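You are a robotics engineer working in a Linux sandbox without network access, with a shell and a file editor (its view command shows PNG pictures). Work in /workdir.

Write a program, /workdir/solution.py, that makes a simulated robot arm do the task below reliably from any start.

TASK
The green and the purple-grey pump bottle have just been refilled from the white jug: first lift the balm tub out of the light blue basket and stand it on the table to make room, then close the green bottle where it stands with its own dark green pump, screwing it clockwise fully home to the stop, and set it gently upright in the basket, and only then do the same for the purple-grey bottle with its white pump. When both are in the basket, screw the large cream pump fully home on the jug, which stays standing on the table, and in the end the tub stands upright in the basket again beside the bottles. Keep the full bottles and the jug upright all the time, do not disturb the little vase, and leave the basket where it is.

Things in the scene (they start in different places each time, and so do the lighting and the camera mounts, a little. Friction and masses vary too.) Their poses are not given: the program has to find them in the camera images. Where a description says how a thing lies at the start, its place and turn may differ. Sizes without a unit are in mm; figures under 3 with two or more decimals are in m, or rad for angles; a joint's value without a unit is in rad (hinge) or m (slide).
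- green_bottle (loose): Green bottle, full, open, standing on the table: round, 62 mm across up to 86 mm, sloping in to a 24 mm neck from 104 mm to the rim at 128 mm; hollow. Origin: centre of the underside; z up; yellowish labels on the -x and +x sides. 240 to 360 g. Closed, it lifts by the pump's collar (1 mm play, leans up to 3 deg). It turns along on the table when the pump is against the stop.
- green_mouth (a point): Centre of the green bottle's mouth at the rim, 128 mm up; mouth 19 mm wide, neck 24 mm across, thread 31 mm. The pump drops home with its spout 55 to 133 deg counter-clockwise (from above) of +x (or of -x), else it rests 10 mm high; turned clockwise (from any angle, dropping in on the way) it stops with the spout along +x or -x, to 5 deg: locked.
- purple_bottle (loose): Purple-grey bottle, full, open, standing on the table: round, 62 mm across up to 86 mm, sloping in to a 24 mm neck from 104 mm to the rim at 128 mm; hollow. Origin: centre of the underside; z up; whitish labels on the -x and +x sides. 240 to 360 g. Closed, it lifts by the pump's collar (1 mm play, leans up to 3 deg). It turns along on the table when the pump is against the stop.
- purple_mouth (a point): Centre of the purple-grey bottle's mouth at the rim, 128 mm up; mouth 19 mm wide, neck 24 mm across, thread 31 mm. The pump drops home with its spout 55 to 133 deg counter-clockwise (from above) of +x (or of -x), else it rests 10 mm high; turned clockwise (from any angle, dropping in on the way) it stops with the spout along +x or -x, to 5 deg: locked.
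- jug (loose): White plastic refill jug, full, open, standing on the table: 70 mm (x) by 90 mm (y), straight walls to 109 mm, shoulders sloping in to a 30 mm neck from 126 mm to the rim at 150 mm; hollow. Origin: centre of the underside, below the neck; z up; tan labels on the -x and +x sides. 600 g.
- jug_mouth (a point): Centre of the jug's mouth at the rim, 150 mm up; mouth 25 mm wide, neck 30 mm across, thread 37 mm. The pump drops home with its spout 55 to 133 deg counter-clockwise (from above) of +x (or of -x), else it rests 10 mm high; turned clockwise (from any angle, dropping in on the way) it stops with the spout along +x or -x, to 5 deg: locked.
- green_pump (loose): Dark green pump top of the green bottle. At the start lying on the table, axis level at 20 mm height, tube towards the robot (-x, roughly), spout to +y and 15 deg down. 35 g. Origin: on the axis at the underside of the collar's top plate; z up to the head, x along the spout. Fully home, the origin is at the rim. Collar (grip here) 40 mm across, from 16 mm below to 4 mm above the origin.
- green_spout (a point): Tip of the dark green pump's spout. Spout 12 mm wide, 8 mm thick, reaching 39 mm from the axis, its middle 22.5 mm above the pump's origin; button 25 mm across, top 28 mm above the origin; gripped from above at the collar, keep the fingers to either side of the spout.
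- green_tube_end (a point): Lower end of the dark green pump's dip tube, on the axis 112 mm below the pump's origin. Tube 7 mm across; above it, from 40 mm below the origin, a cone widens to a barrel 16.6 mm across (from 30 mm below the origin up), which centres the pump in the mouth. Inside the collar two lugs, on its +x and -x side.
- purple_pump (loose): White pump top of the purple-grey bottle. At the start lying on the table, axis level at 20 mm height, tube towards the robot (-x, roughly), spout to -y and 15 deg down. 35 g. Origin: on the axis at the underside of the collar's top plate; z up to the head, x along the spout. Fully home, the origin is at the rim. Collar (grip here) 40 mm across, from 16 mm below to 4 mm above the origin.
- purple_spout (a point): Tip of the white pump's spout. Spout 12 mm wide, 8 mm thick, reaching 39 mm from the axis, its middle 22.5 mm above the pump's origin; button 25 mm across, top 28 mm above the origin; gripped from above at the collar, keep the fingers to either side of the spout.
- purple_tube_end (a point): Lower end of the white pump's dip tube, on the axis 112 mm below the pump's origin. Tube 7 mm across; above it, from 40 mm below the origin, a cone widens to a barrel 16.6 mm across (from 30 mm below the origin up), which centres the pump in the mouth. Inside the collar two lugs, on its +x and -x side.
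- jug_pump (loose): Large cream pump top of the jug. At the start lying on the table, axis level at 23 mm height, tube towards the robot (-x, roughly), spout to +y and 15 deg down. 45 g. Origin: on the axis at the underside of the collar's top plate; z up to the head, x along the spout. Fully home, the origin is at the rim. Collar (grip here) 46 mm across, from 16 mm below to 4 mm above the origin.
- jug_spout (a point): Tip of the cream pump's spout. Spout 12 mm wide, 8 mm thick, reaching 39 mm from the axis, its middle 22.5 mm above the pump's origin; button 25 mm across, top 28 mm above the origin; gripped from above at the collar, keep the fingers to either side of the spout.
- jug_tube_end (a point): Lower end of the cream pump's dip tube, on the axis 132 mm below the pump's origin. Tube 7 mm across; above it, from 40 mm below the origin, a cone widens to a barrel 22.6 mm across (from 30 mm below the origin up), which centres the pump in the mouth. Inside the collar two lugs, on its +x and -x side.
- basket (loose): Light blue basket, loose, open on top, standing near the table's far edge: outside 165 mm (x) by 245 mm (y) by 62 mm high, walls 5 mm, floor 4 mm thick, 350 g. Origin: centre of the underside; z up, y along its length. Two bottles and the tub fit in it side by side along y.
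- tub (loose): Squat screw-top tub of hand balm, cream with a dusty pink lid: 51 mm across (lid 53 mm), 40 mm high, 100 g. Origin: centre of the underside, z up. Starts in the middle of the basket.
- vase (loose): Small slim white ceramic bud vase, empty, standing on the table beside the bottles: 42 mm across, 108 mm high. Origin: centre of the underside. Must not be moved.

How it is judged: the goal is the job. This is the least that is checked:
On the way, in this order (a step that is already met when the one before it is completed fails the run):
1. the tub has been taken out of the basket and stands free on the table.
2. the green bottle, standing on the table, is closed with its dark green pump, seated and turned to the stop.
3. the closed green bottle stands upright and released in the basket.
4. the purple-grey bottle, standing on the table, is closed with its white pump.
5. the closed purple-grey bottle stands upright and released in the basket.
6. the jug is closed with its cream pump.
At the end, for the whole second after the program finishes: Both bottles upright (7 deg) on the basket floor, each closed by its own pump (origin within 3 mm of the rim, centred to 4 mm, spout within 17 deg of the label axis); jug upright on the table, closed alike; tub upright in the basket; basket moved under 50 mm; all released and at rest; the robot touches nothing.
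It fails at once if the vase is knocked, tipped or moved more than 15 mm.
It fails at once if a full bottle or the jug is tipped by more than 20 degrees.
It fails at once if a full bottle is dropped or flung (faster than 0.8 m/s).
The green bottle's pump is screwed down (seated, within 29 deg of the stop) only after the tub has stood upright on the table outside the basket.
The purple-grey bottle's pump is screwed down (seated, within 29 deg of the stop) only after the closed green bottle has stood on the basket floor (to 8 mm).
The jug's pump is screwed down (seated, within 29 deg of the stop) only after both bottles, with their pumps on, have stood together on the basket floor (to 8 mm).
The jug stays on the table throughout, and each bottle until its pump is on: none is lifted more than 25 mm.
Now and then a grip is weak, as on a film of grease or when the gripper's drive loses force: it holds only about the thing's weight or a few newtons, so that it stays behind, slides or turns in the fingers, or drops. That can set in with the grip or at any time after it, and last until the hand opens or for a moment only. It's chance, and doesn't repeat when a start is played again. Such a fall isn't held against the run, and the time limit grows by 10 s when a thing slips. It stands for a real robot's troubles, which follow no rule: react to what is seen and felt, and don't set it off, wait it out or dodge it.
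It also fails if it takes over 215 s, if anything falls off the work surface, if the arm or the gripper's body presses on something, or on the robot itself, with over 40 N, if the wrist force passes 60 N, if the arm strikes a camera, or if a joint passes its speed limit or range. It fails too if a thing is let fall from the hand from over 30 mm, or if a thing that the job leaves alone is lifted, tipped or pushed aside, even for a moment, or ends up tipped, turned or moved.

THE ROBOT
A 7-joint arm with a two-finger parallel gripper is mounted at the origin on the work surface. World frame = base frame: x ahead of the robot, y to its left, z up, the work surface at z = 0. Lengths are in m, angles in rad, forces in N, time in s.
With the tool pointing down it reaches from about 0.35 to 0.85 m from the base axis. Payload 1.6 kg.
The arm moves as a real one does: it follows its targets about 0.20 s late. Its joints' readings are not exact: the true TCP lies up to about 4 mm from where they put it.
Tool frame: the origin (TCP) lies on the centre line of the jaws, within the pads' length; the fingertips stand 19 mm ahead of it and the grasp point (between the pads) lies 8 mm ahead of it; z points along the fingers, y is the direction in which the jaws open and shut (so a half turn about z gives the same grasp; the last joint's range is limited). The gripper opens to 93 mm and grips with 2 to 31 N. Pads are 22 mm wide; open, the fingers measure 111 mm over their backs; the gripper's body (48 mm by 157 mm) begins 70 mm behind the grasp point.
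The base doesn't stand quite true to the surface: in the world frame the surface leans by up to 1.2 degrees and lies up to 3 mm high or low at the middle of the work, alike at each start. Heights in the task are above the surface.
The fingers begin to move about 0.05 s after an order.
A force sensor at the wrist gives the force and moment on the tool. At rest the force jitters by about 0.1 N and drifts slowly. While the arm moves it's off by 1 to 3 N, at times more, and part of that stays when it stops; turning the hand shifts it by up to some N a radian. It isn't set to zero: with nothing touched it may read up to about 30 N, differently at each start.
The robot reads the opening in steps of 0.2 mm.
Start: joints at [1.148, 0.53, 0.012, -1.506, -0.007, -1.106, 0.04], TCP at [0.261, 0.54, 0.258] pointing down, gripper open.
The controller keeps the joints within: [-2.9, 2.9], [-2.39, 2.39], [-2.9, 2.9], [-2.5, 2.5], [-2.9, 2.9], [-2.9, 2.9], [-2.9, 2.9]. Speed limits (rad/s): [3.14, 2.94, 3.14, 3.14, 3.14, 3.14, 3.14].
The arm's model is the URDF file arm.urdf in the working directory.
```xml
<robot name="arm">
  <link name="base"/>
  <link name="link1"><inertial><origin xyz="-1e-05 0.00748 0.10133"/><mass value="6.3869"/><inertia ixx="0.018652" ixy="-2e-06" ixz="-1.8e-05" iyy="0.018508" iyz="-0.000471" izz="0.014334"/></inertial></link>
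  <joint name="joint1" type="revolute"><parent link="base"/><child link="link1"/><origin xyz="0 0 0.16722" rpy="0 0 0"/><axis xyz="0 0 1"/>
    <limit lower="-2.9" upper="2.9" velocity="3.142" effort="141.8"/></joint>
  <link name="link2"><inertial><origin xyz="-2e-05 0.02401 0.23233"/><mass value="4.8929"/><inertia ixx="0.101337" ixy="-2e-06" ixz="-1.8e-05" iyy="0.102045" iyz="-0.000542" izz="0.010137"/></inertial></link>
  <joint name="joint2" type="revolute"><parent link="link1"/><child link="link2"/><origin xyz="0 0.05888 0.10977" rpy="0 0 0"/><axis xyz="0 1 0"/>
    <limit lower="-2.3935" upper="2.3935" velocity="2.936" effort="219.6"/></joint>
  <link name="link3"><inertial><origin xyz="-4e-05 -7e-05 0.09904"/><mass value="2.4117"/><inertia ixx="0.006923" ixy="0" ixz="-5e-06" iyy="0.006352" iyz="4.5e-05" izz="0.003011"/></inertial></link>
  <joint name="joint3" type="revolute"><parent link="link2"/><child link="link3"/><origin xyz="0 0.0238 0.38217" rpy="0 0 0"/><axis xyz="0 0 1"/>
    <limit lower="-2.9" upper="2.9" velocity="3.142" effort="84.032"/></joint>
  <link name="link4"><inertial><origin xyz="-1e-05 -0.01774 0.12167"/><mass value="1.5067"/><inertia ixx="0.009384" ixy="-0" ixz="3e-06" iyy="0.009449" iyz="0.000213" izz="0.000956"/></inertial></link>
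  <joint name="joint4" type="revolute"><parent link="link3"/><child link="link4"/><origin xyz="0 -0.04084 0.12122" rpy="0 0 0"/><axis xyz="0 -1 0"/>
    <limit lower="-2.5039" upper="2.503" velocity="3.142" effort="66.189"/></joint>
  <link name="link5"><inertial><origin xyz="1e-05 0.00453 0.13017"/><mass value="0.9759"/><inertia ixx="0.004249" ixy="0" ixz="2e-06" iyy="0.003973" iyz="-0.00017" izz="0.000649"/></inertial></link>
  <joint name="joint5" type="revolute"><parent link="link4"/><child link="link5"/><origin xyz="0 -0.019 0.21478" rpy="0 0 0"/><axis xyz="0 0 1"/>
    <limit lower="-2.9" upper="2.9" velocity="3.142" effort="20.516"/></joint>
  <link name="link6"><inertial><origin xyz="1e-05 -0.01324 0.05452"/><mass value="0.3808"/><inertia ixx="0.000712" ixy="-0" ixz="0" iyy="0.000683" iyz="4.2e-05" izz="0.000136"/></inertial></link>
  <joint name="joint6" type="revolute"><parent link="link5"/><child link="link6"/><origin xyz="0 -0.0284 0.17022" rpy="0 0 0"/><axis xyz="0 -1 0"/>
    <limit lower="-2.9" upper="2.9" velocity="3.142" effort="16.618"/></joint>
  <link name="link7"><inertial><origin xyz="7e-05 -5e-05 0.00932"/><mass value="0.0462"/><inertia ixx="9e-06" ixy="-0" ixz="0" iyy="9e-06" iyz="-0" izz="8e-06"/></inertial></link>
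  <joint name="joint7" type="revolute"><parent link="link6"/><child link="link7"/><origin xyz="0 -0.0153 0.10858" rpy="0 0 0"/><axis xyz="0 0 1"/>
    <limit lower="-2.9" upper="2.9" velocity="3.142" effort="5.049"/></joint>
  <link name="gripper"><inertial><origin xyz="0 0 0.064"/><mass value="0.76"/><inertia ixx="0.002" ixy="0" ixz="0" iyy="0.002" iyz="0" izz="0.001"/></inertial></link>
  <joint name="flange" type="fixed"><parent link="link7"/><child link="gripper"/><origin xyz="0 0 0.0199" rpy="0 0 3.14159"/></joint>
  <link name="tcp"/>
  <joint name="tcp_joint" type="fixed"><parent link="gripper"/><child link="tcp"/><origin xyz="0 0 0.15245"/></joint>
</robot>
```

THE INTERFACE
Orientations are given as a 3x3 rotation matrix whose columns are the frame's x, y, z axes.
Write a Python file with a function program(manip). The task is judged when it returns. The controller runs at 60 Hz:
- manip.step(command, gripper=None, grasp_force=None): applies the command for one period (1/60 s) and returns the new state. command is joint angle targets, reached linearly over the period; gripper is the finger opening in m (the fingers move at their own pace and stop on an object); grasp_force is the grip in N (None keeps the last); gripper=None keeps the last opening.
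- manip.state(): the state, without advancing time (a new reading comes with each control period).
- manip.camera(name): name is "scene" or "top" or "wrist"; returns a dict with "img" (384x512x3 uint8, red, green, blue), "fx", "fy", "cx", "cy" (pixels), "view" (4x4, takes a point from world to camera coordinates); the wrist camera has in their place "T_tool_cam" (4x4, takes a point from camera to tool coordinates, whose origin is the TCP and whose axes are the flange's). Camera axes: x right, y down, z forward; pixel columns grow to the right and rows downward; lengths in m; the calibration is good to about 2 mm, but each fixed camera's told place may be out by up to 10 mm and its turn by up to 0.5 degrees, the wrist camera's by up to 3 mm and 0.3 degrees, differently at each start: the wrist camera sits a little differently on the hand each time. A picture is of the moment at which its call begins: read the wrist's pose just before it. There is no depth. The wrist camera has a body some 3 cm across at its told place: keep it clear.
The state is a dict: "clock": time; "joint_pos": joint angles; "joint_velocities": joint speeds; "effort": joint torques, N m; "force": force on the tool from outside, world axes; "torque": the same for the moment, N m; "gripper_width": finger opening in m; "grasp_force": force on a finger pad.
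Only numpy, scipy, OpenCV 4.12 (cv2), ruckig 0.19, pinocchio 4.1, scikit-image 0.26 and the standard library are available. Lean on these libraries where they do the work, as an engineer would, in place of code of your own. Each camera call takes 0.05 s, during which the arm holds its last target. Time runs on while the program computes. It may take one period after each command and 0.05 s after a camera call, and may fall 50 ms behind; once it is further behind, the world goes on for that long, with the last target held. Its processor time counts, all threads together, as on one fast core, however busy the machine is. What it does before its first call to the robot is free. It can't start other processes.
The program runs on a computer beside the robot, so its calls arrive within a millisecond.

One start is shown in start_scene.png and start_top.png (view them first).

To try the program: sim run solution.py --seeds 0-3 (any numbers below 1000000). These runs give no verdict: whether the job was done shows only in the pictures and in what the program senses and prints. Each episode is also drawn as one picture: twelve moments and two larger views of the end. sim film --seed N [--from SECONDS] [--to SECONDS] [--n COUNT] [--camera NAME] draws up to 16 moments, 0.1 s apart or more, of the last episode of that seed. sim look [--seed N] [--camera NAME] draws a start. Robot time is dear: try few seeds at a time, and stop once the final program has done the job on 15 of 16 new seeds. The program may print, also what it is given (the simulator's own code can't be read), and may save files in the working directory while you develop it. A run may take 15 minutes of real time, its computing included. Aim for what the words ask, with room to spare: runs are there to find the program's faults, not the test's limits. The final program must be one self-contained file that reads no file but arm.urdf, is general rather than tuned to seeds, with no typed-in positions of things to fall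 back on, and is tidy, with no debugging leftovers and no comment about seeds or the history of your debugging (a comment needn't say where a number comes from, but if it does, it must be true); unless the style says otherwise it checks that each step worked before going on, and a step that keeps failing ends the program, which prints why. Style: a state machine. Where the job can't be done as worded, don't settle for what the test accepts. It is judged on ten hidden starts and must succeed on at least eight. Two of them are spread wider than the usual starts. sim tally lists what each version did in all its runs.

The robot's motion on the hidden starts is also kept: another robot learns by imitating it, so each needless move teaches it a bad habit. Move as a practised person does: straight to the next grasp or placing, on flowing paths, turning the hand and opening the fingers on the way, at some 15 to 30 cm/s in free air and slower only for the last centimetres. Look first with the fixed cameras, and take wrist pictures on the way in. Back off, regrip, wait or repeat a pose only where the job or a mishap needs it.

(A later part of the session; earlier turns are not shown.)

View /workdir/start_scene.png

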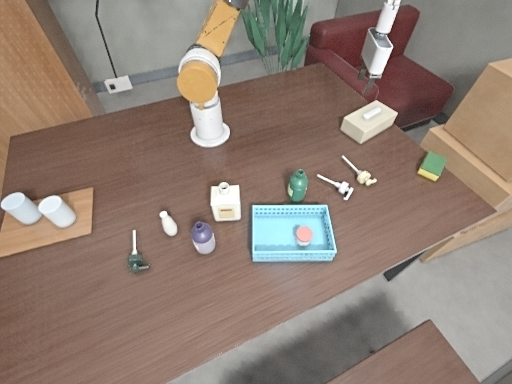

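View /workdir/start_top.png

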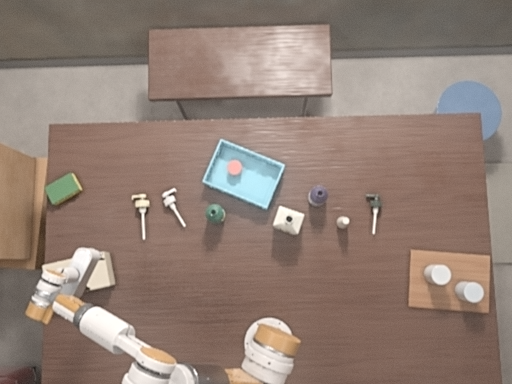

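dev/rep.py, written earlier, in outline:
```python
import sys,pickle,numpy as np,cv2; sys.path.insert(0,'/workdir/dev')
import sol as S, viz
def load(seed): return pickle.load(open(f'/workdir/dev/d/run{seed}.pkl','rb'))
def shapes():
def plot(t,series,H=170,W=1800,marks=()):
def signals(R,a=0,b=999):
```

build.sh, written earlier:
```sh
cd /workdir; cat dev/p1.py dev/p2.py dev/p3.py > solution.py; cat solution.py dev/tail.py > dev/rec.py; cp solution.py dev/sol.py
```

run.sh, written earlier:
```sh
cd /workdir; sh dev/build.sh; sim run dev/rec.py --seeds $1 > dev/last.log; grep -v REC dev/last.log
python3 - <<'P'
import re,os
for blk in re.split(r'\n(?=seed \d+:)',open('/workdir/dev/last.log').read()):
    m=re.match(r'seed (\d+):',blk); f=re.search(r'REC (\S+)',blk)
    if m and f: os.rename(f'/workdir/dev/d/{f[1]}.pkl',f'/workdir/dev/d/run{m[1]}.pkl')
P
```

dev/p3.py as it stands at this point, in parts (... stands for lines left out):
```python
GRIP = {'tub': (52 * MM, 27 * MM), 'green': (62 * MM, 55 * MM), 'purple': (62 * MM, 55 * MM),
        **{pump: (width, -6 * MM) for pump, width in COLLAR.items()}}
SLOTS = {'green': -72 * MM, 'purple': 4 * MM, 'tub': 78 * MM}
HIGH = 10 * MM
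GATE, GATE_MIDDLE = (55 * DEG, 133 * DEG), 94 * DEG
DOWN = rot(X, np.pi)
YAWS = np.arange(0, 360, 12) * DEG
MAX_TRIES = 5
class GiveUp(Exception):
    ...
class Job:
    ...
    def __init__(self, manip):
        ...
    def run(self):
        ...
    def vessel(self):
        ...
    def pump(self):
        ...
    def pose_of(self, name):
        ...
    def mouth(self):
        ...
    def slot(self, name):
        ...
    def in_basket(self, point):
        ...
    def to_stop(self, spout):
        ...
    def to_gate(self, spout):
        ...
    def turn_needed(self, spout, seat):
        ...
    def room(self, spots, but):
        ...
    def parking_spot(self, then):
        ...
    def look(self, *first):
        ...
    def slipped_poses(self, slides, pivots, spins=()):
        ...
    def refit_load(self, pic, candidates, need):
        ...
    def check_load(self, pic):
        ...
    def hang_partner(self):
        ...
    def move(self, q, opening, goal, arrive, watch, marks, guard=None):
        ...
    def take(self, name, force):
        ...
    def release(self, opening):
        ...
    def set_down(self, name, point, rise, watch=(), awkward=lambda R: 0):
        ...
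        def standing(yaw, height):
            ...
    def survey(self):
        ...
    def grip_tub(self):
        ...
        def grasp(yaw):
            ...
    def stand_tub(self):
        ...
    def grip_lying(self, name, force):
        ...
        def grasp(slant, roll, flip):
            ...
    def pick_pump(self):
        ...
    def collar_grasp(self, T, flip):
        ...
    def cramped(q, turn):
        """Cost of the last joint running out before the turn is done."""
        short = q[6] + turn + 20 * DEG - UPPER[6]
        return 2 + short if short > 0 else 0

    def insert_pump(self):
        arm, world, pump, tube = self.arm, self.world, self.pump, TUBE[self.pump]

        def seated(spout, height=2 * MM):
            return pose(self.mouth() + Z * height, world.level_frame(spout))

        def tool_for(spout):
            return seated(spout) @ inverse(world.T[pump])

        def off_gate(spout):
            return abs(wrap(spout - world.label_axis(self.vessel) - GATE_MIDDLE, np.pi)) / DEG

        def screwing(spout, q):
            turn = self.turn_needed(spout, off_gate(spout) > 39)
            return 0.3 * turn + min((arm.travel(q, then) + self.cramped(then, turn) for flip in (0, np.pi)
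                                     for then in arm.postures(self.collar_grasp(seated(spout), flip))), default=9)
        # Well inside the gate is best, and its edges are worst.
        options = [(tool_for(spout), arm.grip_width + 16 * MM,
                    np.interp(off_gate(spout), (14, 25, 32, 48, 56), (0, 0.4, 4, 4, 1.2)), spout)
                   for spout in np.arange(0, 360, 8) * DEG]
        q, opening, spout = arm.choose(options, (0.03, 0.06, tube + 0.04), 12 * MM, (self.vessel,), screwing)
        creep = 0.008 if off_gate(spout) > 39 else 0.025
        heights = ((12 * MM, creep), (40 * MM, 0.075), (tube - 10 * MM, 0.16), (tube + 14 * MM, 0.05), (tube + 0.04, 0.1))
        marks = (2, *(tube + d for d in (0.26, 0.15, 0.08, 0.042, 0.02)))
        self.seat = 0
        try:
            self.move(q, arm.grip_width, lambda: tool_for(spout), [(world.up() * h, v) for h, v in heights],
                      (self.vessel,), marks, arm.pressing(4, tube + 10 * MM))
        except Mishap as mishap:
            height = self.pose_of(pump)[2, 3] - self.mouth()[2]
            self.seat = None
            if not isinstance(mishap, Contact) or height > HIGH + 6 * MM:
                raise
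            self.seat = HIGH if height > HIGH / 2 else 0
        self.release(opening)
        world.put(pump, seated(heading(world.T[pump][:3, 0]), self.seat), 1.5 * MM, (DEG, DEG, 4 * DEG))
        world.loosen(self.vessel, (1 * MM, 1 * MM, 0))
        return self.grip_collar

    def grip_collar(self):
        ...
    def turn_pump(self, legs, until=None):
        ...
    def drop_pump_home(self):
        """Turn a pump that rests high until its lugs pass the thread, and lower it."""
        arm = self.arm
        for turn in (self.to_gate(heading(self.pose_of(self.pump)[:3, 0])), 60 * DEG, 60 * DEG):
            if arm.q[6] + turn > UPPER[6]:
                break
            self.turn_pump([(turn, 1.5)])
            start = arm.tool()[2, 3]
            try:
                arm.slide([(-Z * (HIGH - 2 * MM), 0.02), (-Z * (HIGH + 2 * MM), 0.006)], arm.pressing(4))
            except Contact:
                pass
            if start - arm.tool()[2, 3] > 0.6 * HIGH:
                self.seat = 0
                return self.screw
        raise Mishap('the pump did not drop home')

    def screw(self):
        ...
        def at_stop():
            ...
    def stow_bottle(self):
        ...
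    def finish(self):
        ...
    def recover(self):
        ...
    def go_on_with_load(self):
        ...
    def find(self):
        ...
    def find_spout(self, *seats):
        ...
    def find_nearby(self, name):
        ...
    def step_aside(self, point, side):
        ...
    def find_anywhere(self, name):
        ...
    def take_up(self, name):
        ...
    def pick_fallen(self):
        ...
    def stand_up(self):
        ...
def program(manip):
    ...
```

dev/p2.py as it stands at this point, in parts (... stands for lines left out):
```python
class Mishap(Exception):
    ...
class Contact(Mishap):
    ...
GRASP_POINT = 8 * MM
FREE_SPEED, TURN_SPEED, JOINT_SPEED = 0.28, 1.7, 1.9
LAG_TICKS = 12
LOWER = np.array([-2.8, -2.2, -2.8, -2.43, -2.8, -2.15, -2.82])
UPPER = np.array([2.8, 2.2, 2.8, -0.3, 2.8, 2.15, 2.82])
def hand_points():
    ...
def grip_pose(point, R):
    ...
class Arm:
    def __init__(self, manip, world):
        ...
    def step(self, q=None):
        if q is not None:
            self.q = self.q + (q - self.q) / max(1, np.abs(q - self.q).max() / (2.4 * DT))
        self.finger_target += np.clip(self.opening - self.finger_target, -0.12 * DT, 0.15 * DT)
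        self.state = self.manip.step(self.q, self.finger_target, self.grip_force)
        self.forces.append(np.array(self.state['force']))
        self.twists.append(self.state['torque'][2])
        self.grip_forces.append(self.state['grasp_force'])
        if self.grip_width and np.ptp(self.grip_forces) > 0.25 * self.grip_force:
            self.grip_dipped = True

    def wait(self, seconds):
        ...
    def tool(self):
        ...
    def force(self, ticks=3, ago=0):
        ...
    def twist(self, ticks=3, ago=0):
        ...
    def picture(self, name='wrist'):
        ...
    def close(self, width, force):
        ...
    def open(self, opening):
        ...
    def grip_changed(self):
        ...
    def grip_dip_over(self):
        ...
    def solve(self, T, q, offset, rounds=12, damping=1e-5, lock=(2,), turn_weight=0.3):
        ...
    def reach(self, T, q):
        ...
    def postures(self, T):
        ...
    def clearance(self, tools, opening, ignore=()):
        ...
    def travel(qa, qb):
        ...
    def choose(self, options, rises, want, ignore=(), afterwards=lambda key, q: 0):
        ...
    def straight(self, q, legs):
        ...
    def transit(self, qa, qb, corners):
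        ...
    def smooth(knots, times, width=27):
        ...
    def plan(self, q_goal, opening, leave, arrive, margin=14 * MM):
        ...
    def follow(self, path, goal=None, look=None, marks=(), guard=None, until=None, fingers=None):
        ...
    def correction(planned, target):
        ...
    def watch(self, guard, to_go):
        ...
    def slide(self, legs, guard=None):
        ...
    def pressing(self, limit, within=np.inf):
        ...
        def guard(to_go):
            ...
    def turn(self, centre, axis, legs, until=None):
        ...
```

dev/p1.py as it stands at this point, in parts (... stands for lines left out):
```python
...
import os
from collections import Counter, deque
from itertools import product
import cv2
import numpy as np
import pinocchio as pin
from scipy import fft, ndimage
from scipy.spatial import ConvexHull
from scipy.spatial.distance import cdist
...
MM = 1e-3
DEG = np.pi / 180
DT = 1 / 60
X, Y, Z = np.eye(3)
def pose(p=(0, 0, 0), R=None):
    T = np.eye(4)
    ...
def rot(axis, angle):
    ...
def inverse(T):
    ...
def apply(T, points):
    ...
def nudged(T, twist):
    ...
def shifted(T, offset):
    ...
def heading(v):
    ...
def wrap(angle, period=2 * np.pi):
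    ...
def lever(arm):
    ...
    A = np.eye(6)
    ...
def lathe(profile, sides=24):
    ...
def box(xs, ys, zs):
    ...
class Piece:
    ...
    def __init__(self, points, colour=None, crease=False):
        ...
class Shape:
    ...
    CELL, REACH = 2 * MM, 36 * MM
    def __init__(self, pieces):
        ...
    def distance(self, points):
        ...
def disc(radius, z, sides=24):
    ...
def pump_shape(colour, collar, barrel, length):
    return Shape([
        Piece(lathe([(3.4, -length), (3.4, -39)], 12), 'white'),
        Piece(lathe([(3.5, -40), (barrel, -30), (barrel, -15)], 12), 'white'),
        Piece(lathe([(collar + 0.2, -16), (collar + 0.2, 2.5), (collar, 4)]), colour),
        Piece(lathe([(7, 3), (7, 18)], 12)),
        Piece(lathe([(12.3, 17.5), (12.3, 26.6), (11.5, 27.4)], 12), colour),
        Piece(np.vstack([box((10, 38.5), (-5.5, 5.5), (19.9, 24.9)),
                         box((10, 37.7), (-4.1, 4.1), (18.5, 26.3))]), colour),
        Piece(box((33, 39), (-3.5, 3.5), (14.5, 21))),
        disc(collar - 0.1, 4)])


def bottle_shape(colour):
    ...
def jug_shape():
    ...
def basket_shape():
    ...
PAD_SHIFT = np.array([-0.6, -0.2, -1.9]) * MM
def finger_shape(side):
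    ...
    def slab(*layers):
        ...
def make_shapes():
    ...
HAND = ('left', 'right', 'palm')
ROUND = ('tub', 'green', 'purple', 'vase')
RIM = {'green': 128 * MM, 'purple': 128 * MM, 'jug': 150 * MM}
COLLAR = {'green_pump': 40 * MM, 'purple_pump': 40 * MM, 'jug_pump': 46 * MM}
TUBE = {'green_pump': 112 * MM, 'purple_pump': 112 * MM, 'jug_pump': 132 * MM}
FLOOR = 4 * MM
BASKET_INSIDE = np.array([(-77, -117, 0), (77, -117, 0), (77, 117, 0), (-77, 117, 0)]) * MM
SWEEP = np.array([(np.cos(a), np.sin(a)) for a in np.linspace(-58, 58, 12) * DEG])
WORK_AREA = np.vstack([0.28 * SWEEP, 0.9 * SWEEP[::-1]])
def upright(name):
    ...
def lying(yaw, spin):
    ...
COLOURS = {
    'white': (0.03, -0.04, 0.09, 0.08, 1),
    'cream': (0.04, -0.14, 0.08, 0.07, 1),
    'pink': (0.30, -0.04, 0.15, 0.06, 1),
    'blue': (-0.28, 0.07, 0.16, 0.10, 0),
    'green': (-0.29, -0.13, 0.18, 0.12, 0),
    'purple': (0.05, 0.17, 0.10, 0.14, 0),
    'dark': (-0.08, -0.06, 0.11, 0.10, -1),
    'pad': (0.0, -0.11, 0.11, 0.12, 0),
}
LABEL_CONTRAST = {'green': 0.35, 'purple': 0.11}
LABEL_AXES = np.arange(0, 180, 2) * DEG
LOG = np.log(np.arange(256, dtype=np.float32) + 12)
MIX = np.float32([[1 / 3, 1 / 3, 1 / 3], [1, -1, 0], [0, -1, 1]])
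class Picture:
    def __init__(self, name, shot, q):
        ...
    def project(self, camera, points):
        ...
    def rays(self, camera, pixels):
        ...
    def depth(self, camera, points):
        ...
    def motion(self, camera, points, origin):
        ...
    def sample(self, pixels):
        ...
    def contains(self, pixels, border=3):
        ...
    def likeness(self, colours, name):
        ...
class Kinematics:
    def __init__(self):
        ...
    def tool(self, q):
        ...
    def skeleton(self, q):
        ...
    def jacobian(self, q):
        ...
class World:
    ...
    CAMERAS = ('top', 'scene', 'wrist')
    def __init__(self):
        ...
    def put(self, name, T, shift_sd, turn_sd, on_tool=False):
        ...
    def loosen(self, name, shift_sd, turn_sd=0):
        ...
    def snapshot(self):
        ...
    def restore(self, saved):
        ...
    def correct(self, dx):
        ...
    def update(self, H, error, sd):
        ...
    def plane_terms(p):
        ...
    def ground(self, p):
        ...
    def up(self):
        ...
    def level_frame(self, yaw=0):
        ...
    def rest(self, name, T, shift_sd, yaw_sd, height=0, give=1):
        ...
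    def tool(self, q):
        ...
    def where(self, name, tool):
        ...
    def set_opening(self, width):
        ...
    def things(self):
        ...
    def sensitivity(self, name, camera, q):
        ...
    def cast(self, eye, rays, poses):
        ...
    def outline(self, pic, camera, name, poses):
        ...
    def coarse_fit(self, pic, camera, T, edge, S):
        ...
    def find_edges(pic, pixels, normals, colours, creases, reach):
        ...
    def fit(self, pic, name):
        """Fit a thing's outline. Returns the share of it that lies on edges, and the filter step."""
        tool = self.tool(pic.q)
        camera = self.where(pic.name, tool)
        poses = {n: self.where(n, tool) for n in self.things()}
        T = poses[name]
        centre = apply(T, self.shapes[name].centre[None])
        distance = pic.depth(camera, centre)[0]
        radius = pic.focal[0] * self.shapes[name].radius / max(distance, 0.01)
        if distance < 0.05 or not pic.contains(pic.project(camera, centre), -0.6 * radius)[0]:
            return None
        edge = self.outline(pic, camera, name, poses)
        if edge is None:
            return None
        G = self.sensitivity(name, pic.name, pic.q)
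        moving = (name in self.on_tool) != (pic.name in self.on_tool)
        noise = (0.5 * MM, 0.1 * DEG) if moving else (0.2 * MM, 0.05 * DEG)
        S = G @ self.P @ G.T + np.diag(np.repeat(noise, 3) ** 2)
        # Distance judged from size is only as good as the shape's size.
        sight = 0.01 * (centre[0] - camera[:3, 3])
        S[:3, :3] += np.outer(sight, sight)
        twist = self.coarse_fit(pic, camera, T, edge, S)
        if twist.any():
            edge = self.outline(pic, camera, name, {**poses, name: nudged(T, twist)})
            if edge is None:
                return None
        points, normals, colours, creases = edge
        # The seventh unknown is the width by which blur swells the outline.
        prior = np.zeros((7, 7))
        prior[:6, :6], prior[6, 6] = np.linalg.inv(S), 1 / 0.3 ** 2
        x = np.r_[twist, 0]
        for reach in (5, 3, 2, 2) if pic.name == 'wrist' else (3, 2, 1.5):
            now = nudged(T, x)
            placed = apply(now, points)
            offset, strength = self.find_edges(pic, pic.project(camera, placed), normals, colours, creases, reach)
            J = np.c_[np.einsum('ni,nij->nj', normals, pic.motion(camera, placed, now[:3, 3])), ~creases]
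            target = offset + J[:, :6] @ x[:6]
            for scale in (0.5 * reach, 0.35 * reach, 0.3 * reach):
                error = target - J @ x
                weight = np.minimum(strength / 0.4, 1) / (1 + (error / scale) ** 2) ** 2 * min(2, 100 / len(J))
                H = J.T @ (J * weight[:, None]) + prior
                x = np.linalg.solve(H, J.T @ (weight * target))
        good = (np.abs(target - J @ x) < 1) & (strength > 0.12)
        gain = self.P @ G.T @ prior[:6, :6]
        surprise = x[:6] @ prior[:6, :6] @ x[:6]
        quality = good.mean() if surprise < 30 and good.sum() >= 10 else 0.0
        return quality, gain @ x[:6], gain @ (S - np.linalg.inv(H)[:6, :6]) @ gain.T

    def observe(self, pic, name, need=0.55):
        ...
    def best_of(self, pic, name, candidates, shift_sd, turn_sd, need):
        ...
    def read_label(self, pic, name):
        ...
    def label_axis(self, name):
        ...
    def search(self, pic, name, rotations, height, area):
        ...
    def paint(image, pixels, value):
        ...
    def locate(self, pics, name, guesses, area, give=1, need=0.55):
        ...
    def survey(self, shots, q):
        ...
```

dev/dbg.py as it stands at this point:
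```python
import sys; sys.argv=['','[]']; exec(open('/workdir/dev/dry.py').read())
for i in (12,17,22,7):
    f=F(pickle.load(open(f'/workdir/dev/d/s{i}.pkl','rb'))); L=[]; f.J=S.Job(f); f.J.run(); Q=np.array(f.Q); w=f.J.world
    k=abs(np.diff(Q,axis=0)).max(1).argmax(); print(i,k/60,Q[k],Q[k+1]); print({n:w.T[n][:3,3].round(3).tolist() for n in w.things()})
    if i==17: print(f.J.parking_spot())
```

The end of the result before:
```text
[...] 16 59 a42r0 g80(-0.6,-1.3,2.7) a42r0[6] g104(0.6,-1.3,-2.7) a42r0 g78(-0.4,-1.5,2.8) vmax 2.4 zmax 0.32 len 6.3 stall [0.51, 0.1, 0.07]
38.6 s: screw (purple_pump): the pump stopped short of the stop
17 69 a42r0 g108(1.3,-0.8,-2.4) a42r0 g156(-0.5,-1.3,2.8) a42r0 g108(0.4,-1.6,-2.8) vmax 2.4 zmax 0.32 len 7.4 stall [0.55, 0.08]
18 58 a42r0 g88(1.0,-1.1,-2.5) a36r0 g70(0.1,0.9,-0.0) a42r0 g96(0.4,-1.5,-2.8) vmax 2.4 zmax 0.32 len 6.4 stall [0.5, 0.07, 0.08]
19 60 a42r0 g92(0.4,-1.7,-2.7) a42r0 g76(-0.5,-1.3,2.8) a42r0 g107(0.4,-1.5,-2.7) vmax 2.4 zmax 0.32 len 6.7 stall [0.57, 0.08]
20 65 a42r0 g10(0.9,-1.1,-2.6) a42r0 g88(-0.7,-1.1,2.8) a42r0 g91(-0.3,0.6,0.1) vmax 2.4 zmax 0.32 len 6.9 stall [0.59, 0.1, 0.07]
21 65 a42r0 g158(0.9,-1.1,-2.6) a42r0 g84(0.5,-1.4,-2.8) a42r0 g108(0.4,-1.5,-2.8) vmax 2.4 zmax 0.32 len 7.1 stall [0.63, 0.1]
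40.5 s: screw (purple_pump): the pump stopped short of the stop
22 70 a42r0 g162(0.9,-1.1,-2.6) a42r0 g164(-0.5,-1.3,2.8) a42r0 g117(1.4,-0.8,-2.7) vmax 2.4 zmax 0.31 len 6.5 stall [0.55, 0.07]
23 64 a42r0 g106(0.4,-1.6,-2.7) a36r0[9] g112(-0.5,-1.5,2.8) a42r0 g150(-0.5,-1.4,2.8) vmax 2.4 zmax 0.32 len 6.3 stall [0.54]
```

```bash
cd /workdir; python3 - <<'E'
s=open('dev/p3.py').read()
s=s.replace("short = q[6] + turn + 20 * DEG","short = q[6] + turn + 25 * DEG")
s=s.replace('''        self.seat = 0
        try:
            self.move(q, arm.grip_width, lambda: tool_for(spout), [(world.up() * h, v) for h, v in heights],
''','''        jaw = heading(tool_for(spout)[:3, 1])

        def goal():
            return tool_for(spout + jaw - heading(tool_for(spout)[:3, 1]))
        self.seat = 0
        try:
            self.move(q, arm.grip_width, goal, [(world.up() * h, v) for h, v in heights],
''')
open('dev/p3.py','w').write(s)
s=open('dev/p2.py').read()
s=s.replace("            self.q = self.q + (q - self.q)","            q = np.clip(q, LOWER - 0.06, UPPER + 0.06)\n            self.q = self.q + (q - self.q)")
open('dev/p2.py','w').write(s)
E
sh dev/run.sh 0-3
```

```text
seed 0: ran (61.64 s, 0.36 s of it while the program computed)
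  peaks (forces smoothed over 0.04 s; joint_speed as a share of its limit): {'wrist_N': 10.02, 'joint_speed': 0.62}
  printed:
    screw green angle 100.27532363759028 felt [101.3] 20.425
    screw purple angle 71.88750453923471 felt [73.8] 36.5417
    screw jug angle 70.99873003762858 felt [73.2] 52.8917
    Done after 60.3 s.
    survey@0.0 grip_tub@0.5 stand_tub@4.5 pick_pump@7.1 insert_pump@10.4 grip_collar@15.2 screw@18.3 stow_bottle@20.4 pick_pump@23.4 insert_pump@26.7 grip_collar@31.5 screw@34.7 stow_bottle@36.5 pick_pump@39.7 insert_pump@43.2 grip_collar@47.9 screw@51.0 grip_tub@53.1 stand_tub@56.0 finish@59.2
seed 1: stopped at 32.02 s: the force at the wrist passed 60 N (32.02 s, 0.34 s of it while the program computed)
  peaks (forces smoothed over 0.04 s; joint_speed as a share of its limit): {'wrist_N': 63.14, 'joint_speed': 0.62}
  printed:
    5.6 s: stand_tub (tub): the grip changed its width
    screw green angle 86.69094241917145 felt [106.6] 25.0667
    26.3 s: stow_bottle (green): the grip changed its width
seed 2: ran (53.76 s, 3.04 s of it while the program computed)
  peaks (forces smoothed over 0.04 s; joint_speed as a share of its limit): {'wrist_N': 10.94, 'joint_speed': 0.65}
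  printed:
    screw green angle 103.99069753990989 felt [109.5] 24.7833
    screw purple angle 80.21338965492325 felt [83.5] 40.8167
    48.9 s: insert_pump (jug_pump): the goal has moved
    49.0 s: insert_pump (jug_pump): no clear path
    49.9 s: insert_pump (jug_pump): no clear path
    50.8 s: insert_pump (jug_pump): no clear path
    51.6 s: insert_pump (jug_pump): no clear path
    Giving up: insert_pump failed 5 times, last because no clear path.
    survey@0.0 grip_tub@0.4 stand_tub@4.8 pick_pump@7.5 insert_pump@10.6 grip_collar@16.0 drop_pump_home@20.5 screw@22.5 stow_bottle@24.8 pick_pump@28.0 insert_pump@31.2 grip_collar@35.6 screw@38.8 stow_bottle@40.8 pick_pump@43.8 insert_pump@47.5 recover@48.9 insert_pump@49.0 recover@49.0 insert_pump@49.9 recover@49.9 insert_pump@50.8 recover@50.8 insert_pump@51.6
seed 3: ran (75.15 s, 0.92 s of it while the program computed)
  peaks (forces smoothed over 0.04 s; joint_speed as a share of its limit): {'wrist_N': 9.58, 'joint_speed': 0.64}
  printed:
    screw green angle 104.306440622261 felt [108.7] 19.5917
    screw purple angle 104.01974984719912 felt [] 38.9417
    38.9 s: screw (purple_pump): the pump stopped short of the stop
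    screw purple angle -2.7978053032030967 felt [11.2] 45.2417
    screw jug angle 103.97875787432915 felt [111.6] 65.5417
    Done after 73.8 s.
    survey@0.0 grip_tub@0.4 stand_tub@4.5 pick_pump@7.2 insert_pump@9.7 grip_collar@14.4 screw@17.3 stow_bottle@19.6 pick_pump@22.9 insert_pump@26.4 grip_collar@31.2 drop_pump_home@34.0 screw@36.9 recover@38.9 find@39.4 grip_collar@40.3 screw@44.3 stow_bottle@45.2 pick_pump@49.0 insert_pump@52.8 grip_collar@58.2 drop_pump_home@60.9 screw@63.2 grip_tub@65.8 stand_tub@69.1 finish@72.7
seed 0 drawn, picture: /workdir/pics/film_32_0.png
seed 1 drawn, picture: /workdir/pics/film_32_1.png
seed 2 drawn, picture: /workdir/pics/film_32_2.png
seed 3 drawn, picture: /workdir/pics/film_32_3.png
4 run
```

```bash
cd /workdir; sim film --seed 1 --from 25.4 --to 32 --n 16; ls -t pics | head -1; python3 dev/rep.py pic 2 46 50.5 1 3; python3 dev/rep.py sig 3 30 47; ls dev/d | grep -v '^s'
```

```text
picture: /workdir/pics/part_1_1.png
part_1_1.png
[(0.4, {'green': np.int64(8), 'purple': np.int64(32)}), (9.7, {'green': np.int64(14), 'purple': np.int64(28)}), (26.4, {'green': np.int64(14), 'purple': np.int64(30)}), (52.8, {'green': np.int64(14), 'purple': np.int64(30)}), (65.8, {'green': np.int64(14), 'purple': np.int64(30)})]
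layouts.pkl
run0.pkl
run1.pkl
run2.pkl
run3.pkl
```

View /workdir/pics/part_1_1.png

View /workdir/dev/m.png

View /workdir/dev/m2.png

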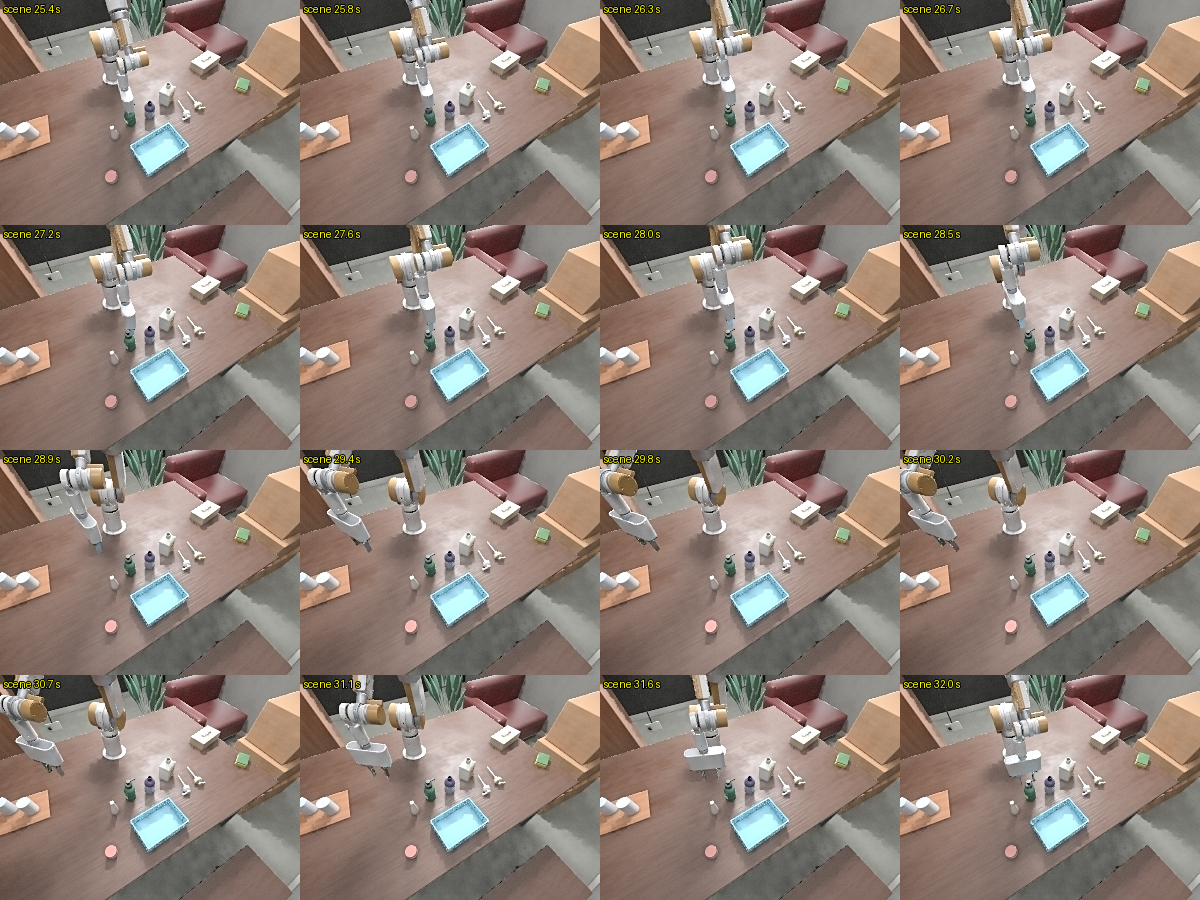

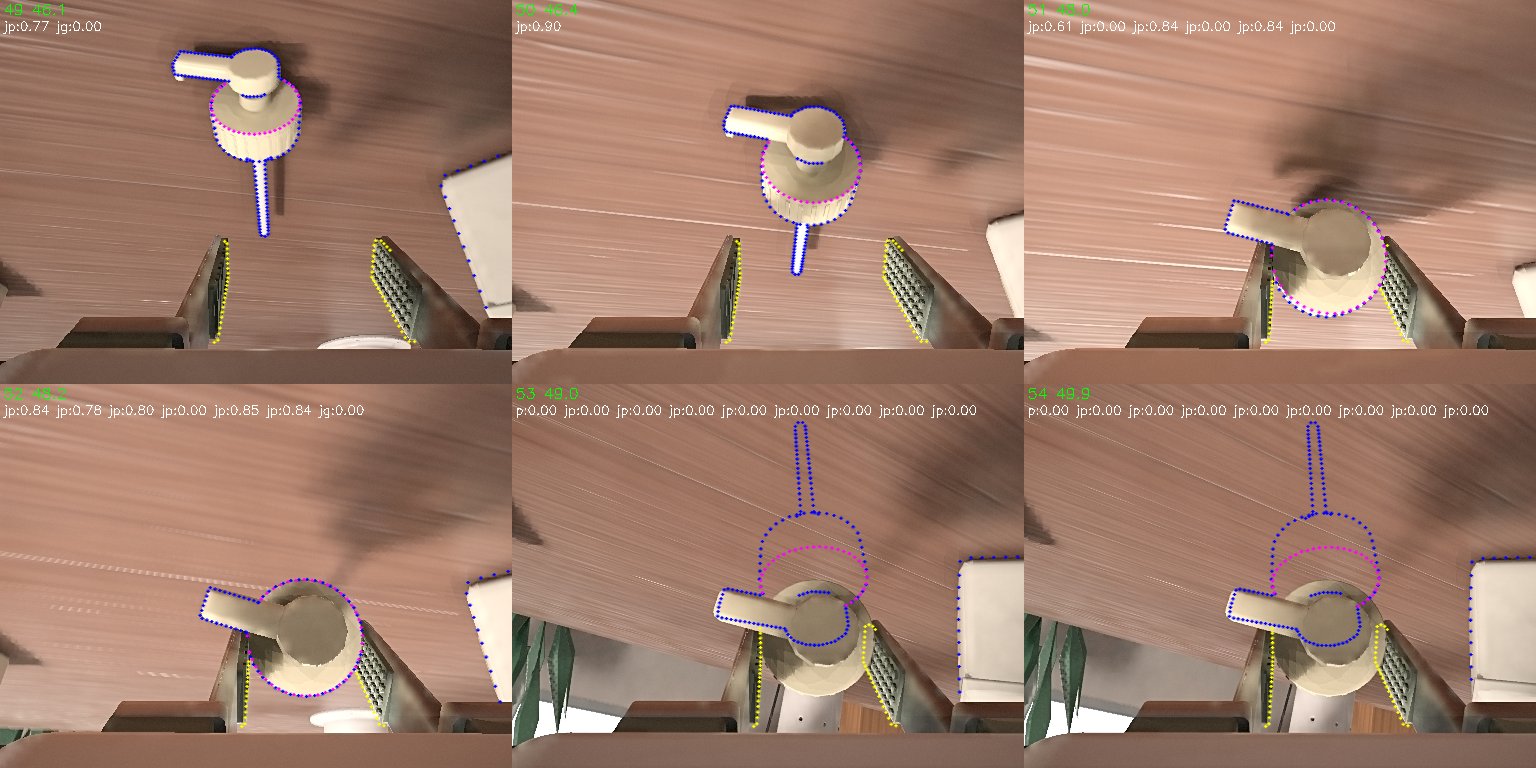

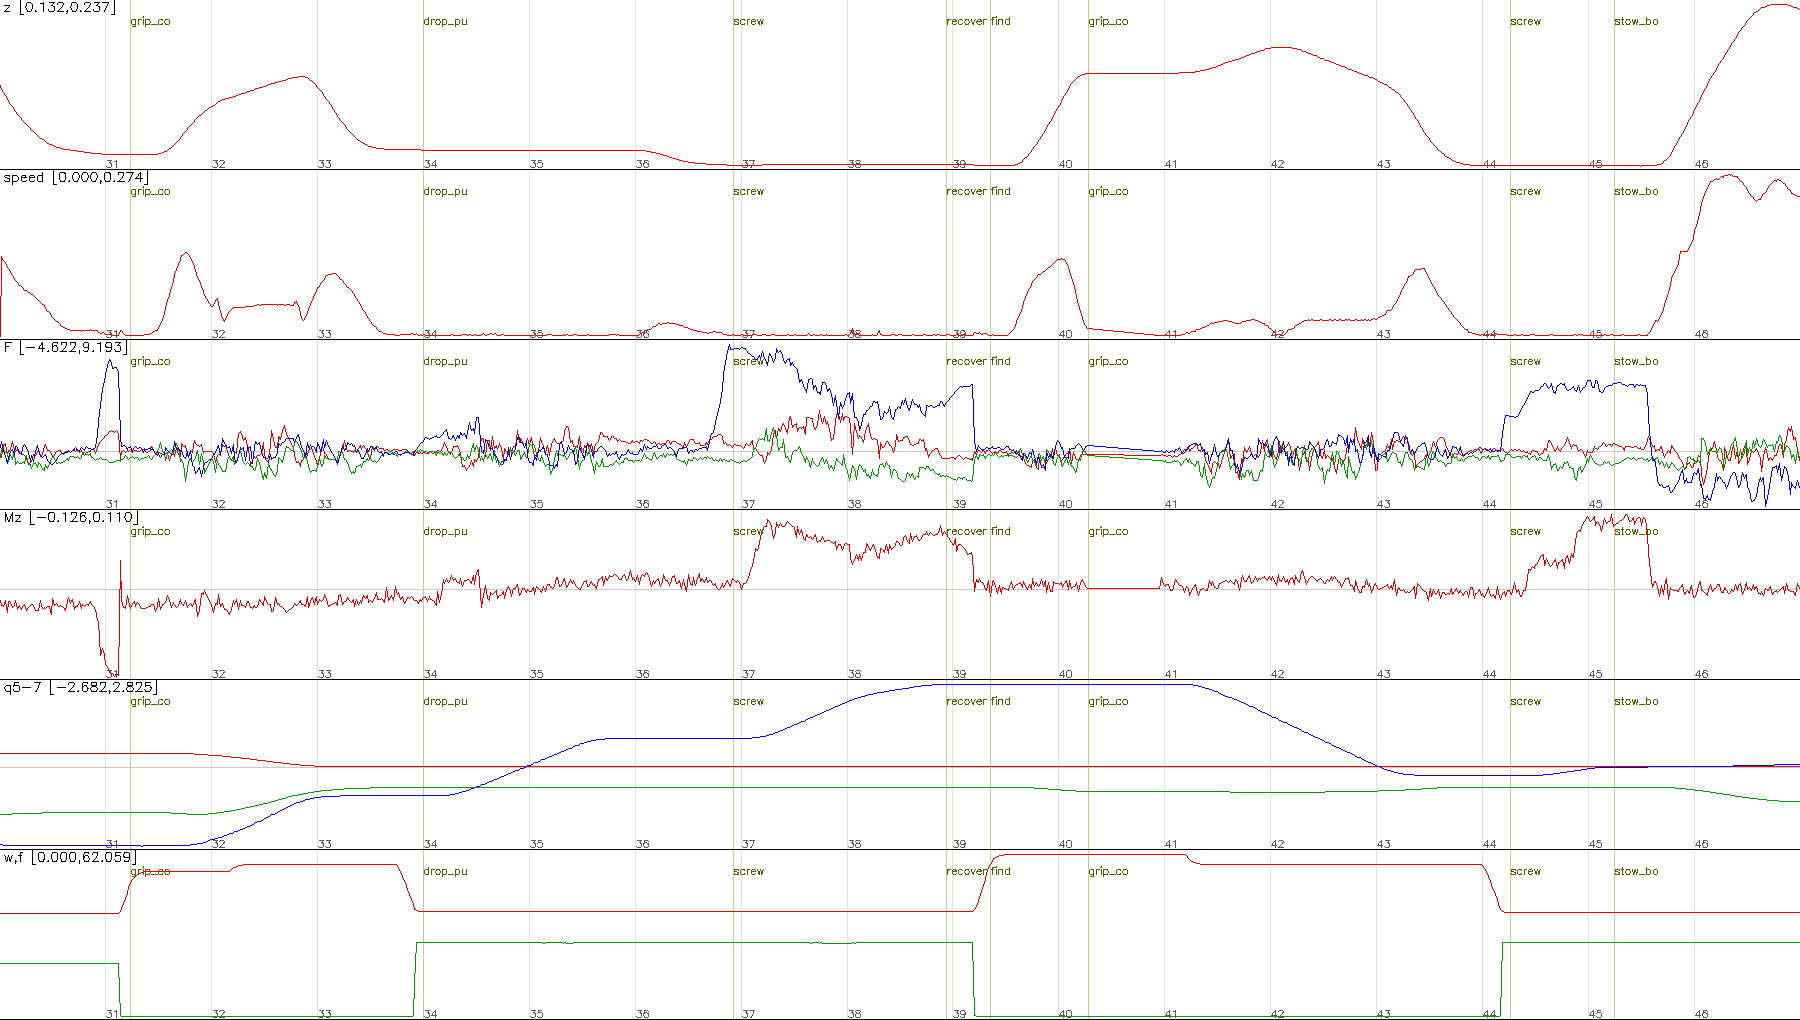

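```bash
cd /workdir; python3 - <<'E'
s=open('dev/p1.py').read()
s=s.replace("        disc(collar - 0.1, 4)])","        disc(collar - 0.1, 4),\n        disc(11.7, 27.4, 12)])")
s=s.replace("        return quality, gain @ x[:6], gain @ (S - np.linalg.inv(H)[:6, :6]) @ gain.T","        merit = np.mean(good * np.minimum(strength / 0.45, 1))\n        return quality, gain @ x[:6], gain @ (S - np.linalg.inv(H)[:6, :6]) @ gain.T, merit")
open('dev/p1.py','w').write(s)
E
sh dev/build.sh; cat > dev/t8.py <<'E'
import sys; sys.path.insert(0,'/workdir/dev')
from rep import *; from collections import defaultdict
w=S.World(); rng=np.random.default_rng(0); out=defaultdict(list)
for seed in (0,1,2,3):
  R=load(seed)
  for i,(n,st,c,s0,s1) in enumerate(R['pics']):
    if i<3 or s1 is None or n!='wrist' or (seed==2 and i>52): continue
    w.restore(s1); w.set_opening(st['gripper_width']); snap=w.snapshot(); p=S.Picture(n,c,st['joint_pos'])
    for nm in w.things():
        w.restore(snap)
        if nm in S.HAND or nm in('vase','basket') or nm not in w.T: continue
        held=nm in w.on_tool
        if np.linalg.norm(w.where(nm,w.tool(p.q))[:3,3]-w.tool(p.q)[:3,3])>.2: continue
        w.loosen(nm,.001,.02); r=w.fit(p,nm)
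        if r is None: continue
        key=(nm,held); out[key,1].append((r[0],r[3]))
        for k in range(2):
            w.restore(snap); d=rng.normal(size=3)*((1,0,1) if held else (1,1,0)); T=S.nudged(w.T[nm],np.r_[d/np.linalg.norm(d)*rng.uniform(.018,.05),0,rng.normal()*.4*held,0]); w.put(nm,T,.0025,.05,held); r=w.fit(p,nm)
            if r: out[key,0].append((r[0],r[3]))
for key in sorted({k[0] for k in out}):
    a,b=np.array(out[key,1]),np.array(out[key,0]); print(key,len(a),'true q',np.percentile(a[:,0],[2,10,50]),'m',np.percentile(a[:,1],[2,10,50]),' false q',np.percentile(b[:,0],[50,90,100]),'m',np.percentile(b[:,1],[50,90,100]))
E
OMP_NUM_THREADS=1 python3 dev/t8.py; cat > dev/dbg.py <<'E'
import sys; sys.argv=['','[]']; exec(open('/workdir/dev/dry.py').read())
c2=S.Arm.choose
def ch(a,o,r,want,ig=(),aft=lambda k,q:0):
    J=a.manip.J
    if len(o)==45 and J.vessel=='purple':
        lo,up=S.LOWER.copy(),S.UPPER.copy(); S.LOWER[6]=-4; S.UPPER[6]=4; ps=[a.postures(T) for T,*_ in o]; S.LOWER[:]=lo; S.UPPER[:]=up
        for (T,op,c,k),P in zip(o,ps):
            for q in P: print(round((k-J.world.label_axis('purple'))%np.pi/S.DEG),q[3:],round(c,1),round(a.travel(a.q,q),1),round(aft(k,q),1),round(a.clearance([T],op,ig)[0][0]*1000))
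        raise S.GiveUp('x')
    return c2(a,o,r,want,ig,aft)
S.Arm.choose=ch
f=F(pickle.load(open(f'/workdir/dev/d/s3.pkl','rb'))); L=[]; f.J=S.Job(f); f.J.run()
E
OMP_NUM_THREADS=1 python3 dev/dbg.py
```

```text
('green', False) 38 true q [0.68 0.79 0.86] m [0.48 0.57 0.71]  false q [0.23 0.49 0.67] m [0.18 0.37 0.57]
('green', True) 15 true q [0.49 0.6  0.81] m [0.41 0.45 0.62]  false q [0.36 0.55 0.65] m [0.2  0.4  0.47]
('green_pump', False) 58 true q [0.5  0.76 0.84] m [0.39 0.63 0.71]  false q [0.32 0.45 0.67] m [0.18 0.3  0.43]
('green_pump', True) 42 true q [0.77 0.78 0.83] m [0.61 0.64 0.7 ]  false q [0.4  0.53 0.69] m [0.25 0.35 0.46]
('jug', False) 22 true q [0.   0.67 0.86] m [0.25 0.43 0.69]  false q [0.   0.42 0.69] m [0.15 0.36 0.67]
('jug_pump', False) 36 true q [0.71 0.75 0.82] m [0.59 0.61 0.71]  false q [0.26 0.4  0.93] m [0.14 0.25 0.93]
('jug_pump', True) 22 true q [0.72 0.77 0.8 ] m [0.57 0.6  0.68]  false q [0.36 0.46 0.48] m [0.22 0.31 0.38]
('purple', False) 31 true q [0.73 0.82 0.91] m [0.51 0.6  0.78]  false q [0.23 0.46 0.55] m [0.15 0.27 0.38]
('purple', True) 15 true q [0.43 0.55 0.83] m [0.34 0.37 0.62]  false q [0.21 0.47 0.62] m [0.2  0.38 0.5 ]
('purple_pump', False) 38 true q [0.72 0.76 0.84] m [0.58 0.63 0.76]  false q [0.3  0.41 0.57] m [0.18 0.26 0.78]
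('purple_pump', True) 43 true q [0.73 0.73 0.79] m [0.58 0.62 0.69]  false q [0.33 0.48 0.61] m [0.22 0.33 0.51]
('tub', False) 31 true q [0.57 0.72 0.9 ] m [0.39 0.64 0.71]  false q [0.   0.   0.28] m [0.03 0.06 0.22]
('tub', True) 26 true q [0.68 0.82 0.9 ] m [0.47 0.55 0.65]  false q [0.   0.4  0.49] m [0.07 0.27 0.41]
Traceback (most recent call last):
  File "/workdir/dev/dbg.py", line 12, in <module>
    f=F(pickle.load(open(f'/workdir/dev/d/s3.pkl','rb'))); L=[]; f.J=S.Job(f); f.J.run()
                                                                               ~~~~~~~^^
  File "/workdir/dev/sol.py", line 1149, in run
    state = state()
  File "/workdir/dev/sol.py", line 1340, in grip_tub
    q, opening, yaw = arm.choose(options, (0.03, 0.06), 14 * MM, ignore=('tub',))
                      ~~~~~~~~~~^^^^^^^^^^^^^^^^^^^^^^^^^^^^^^^^^^^^^^^^^^^^^^^^^
TypeError: ch() got an unexpected keyword argument 'ignore'
```

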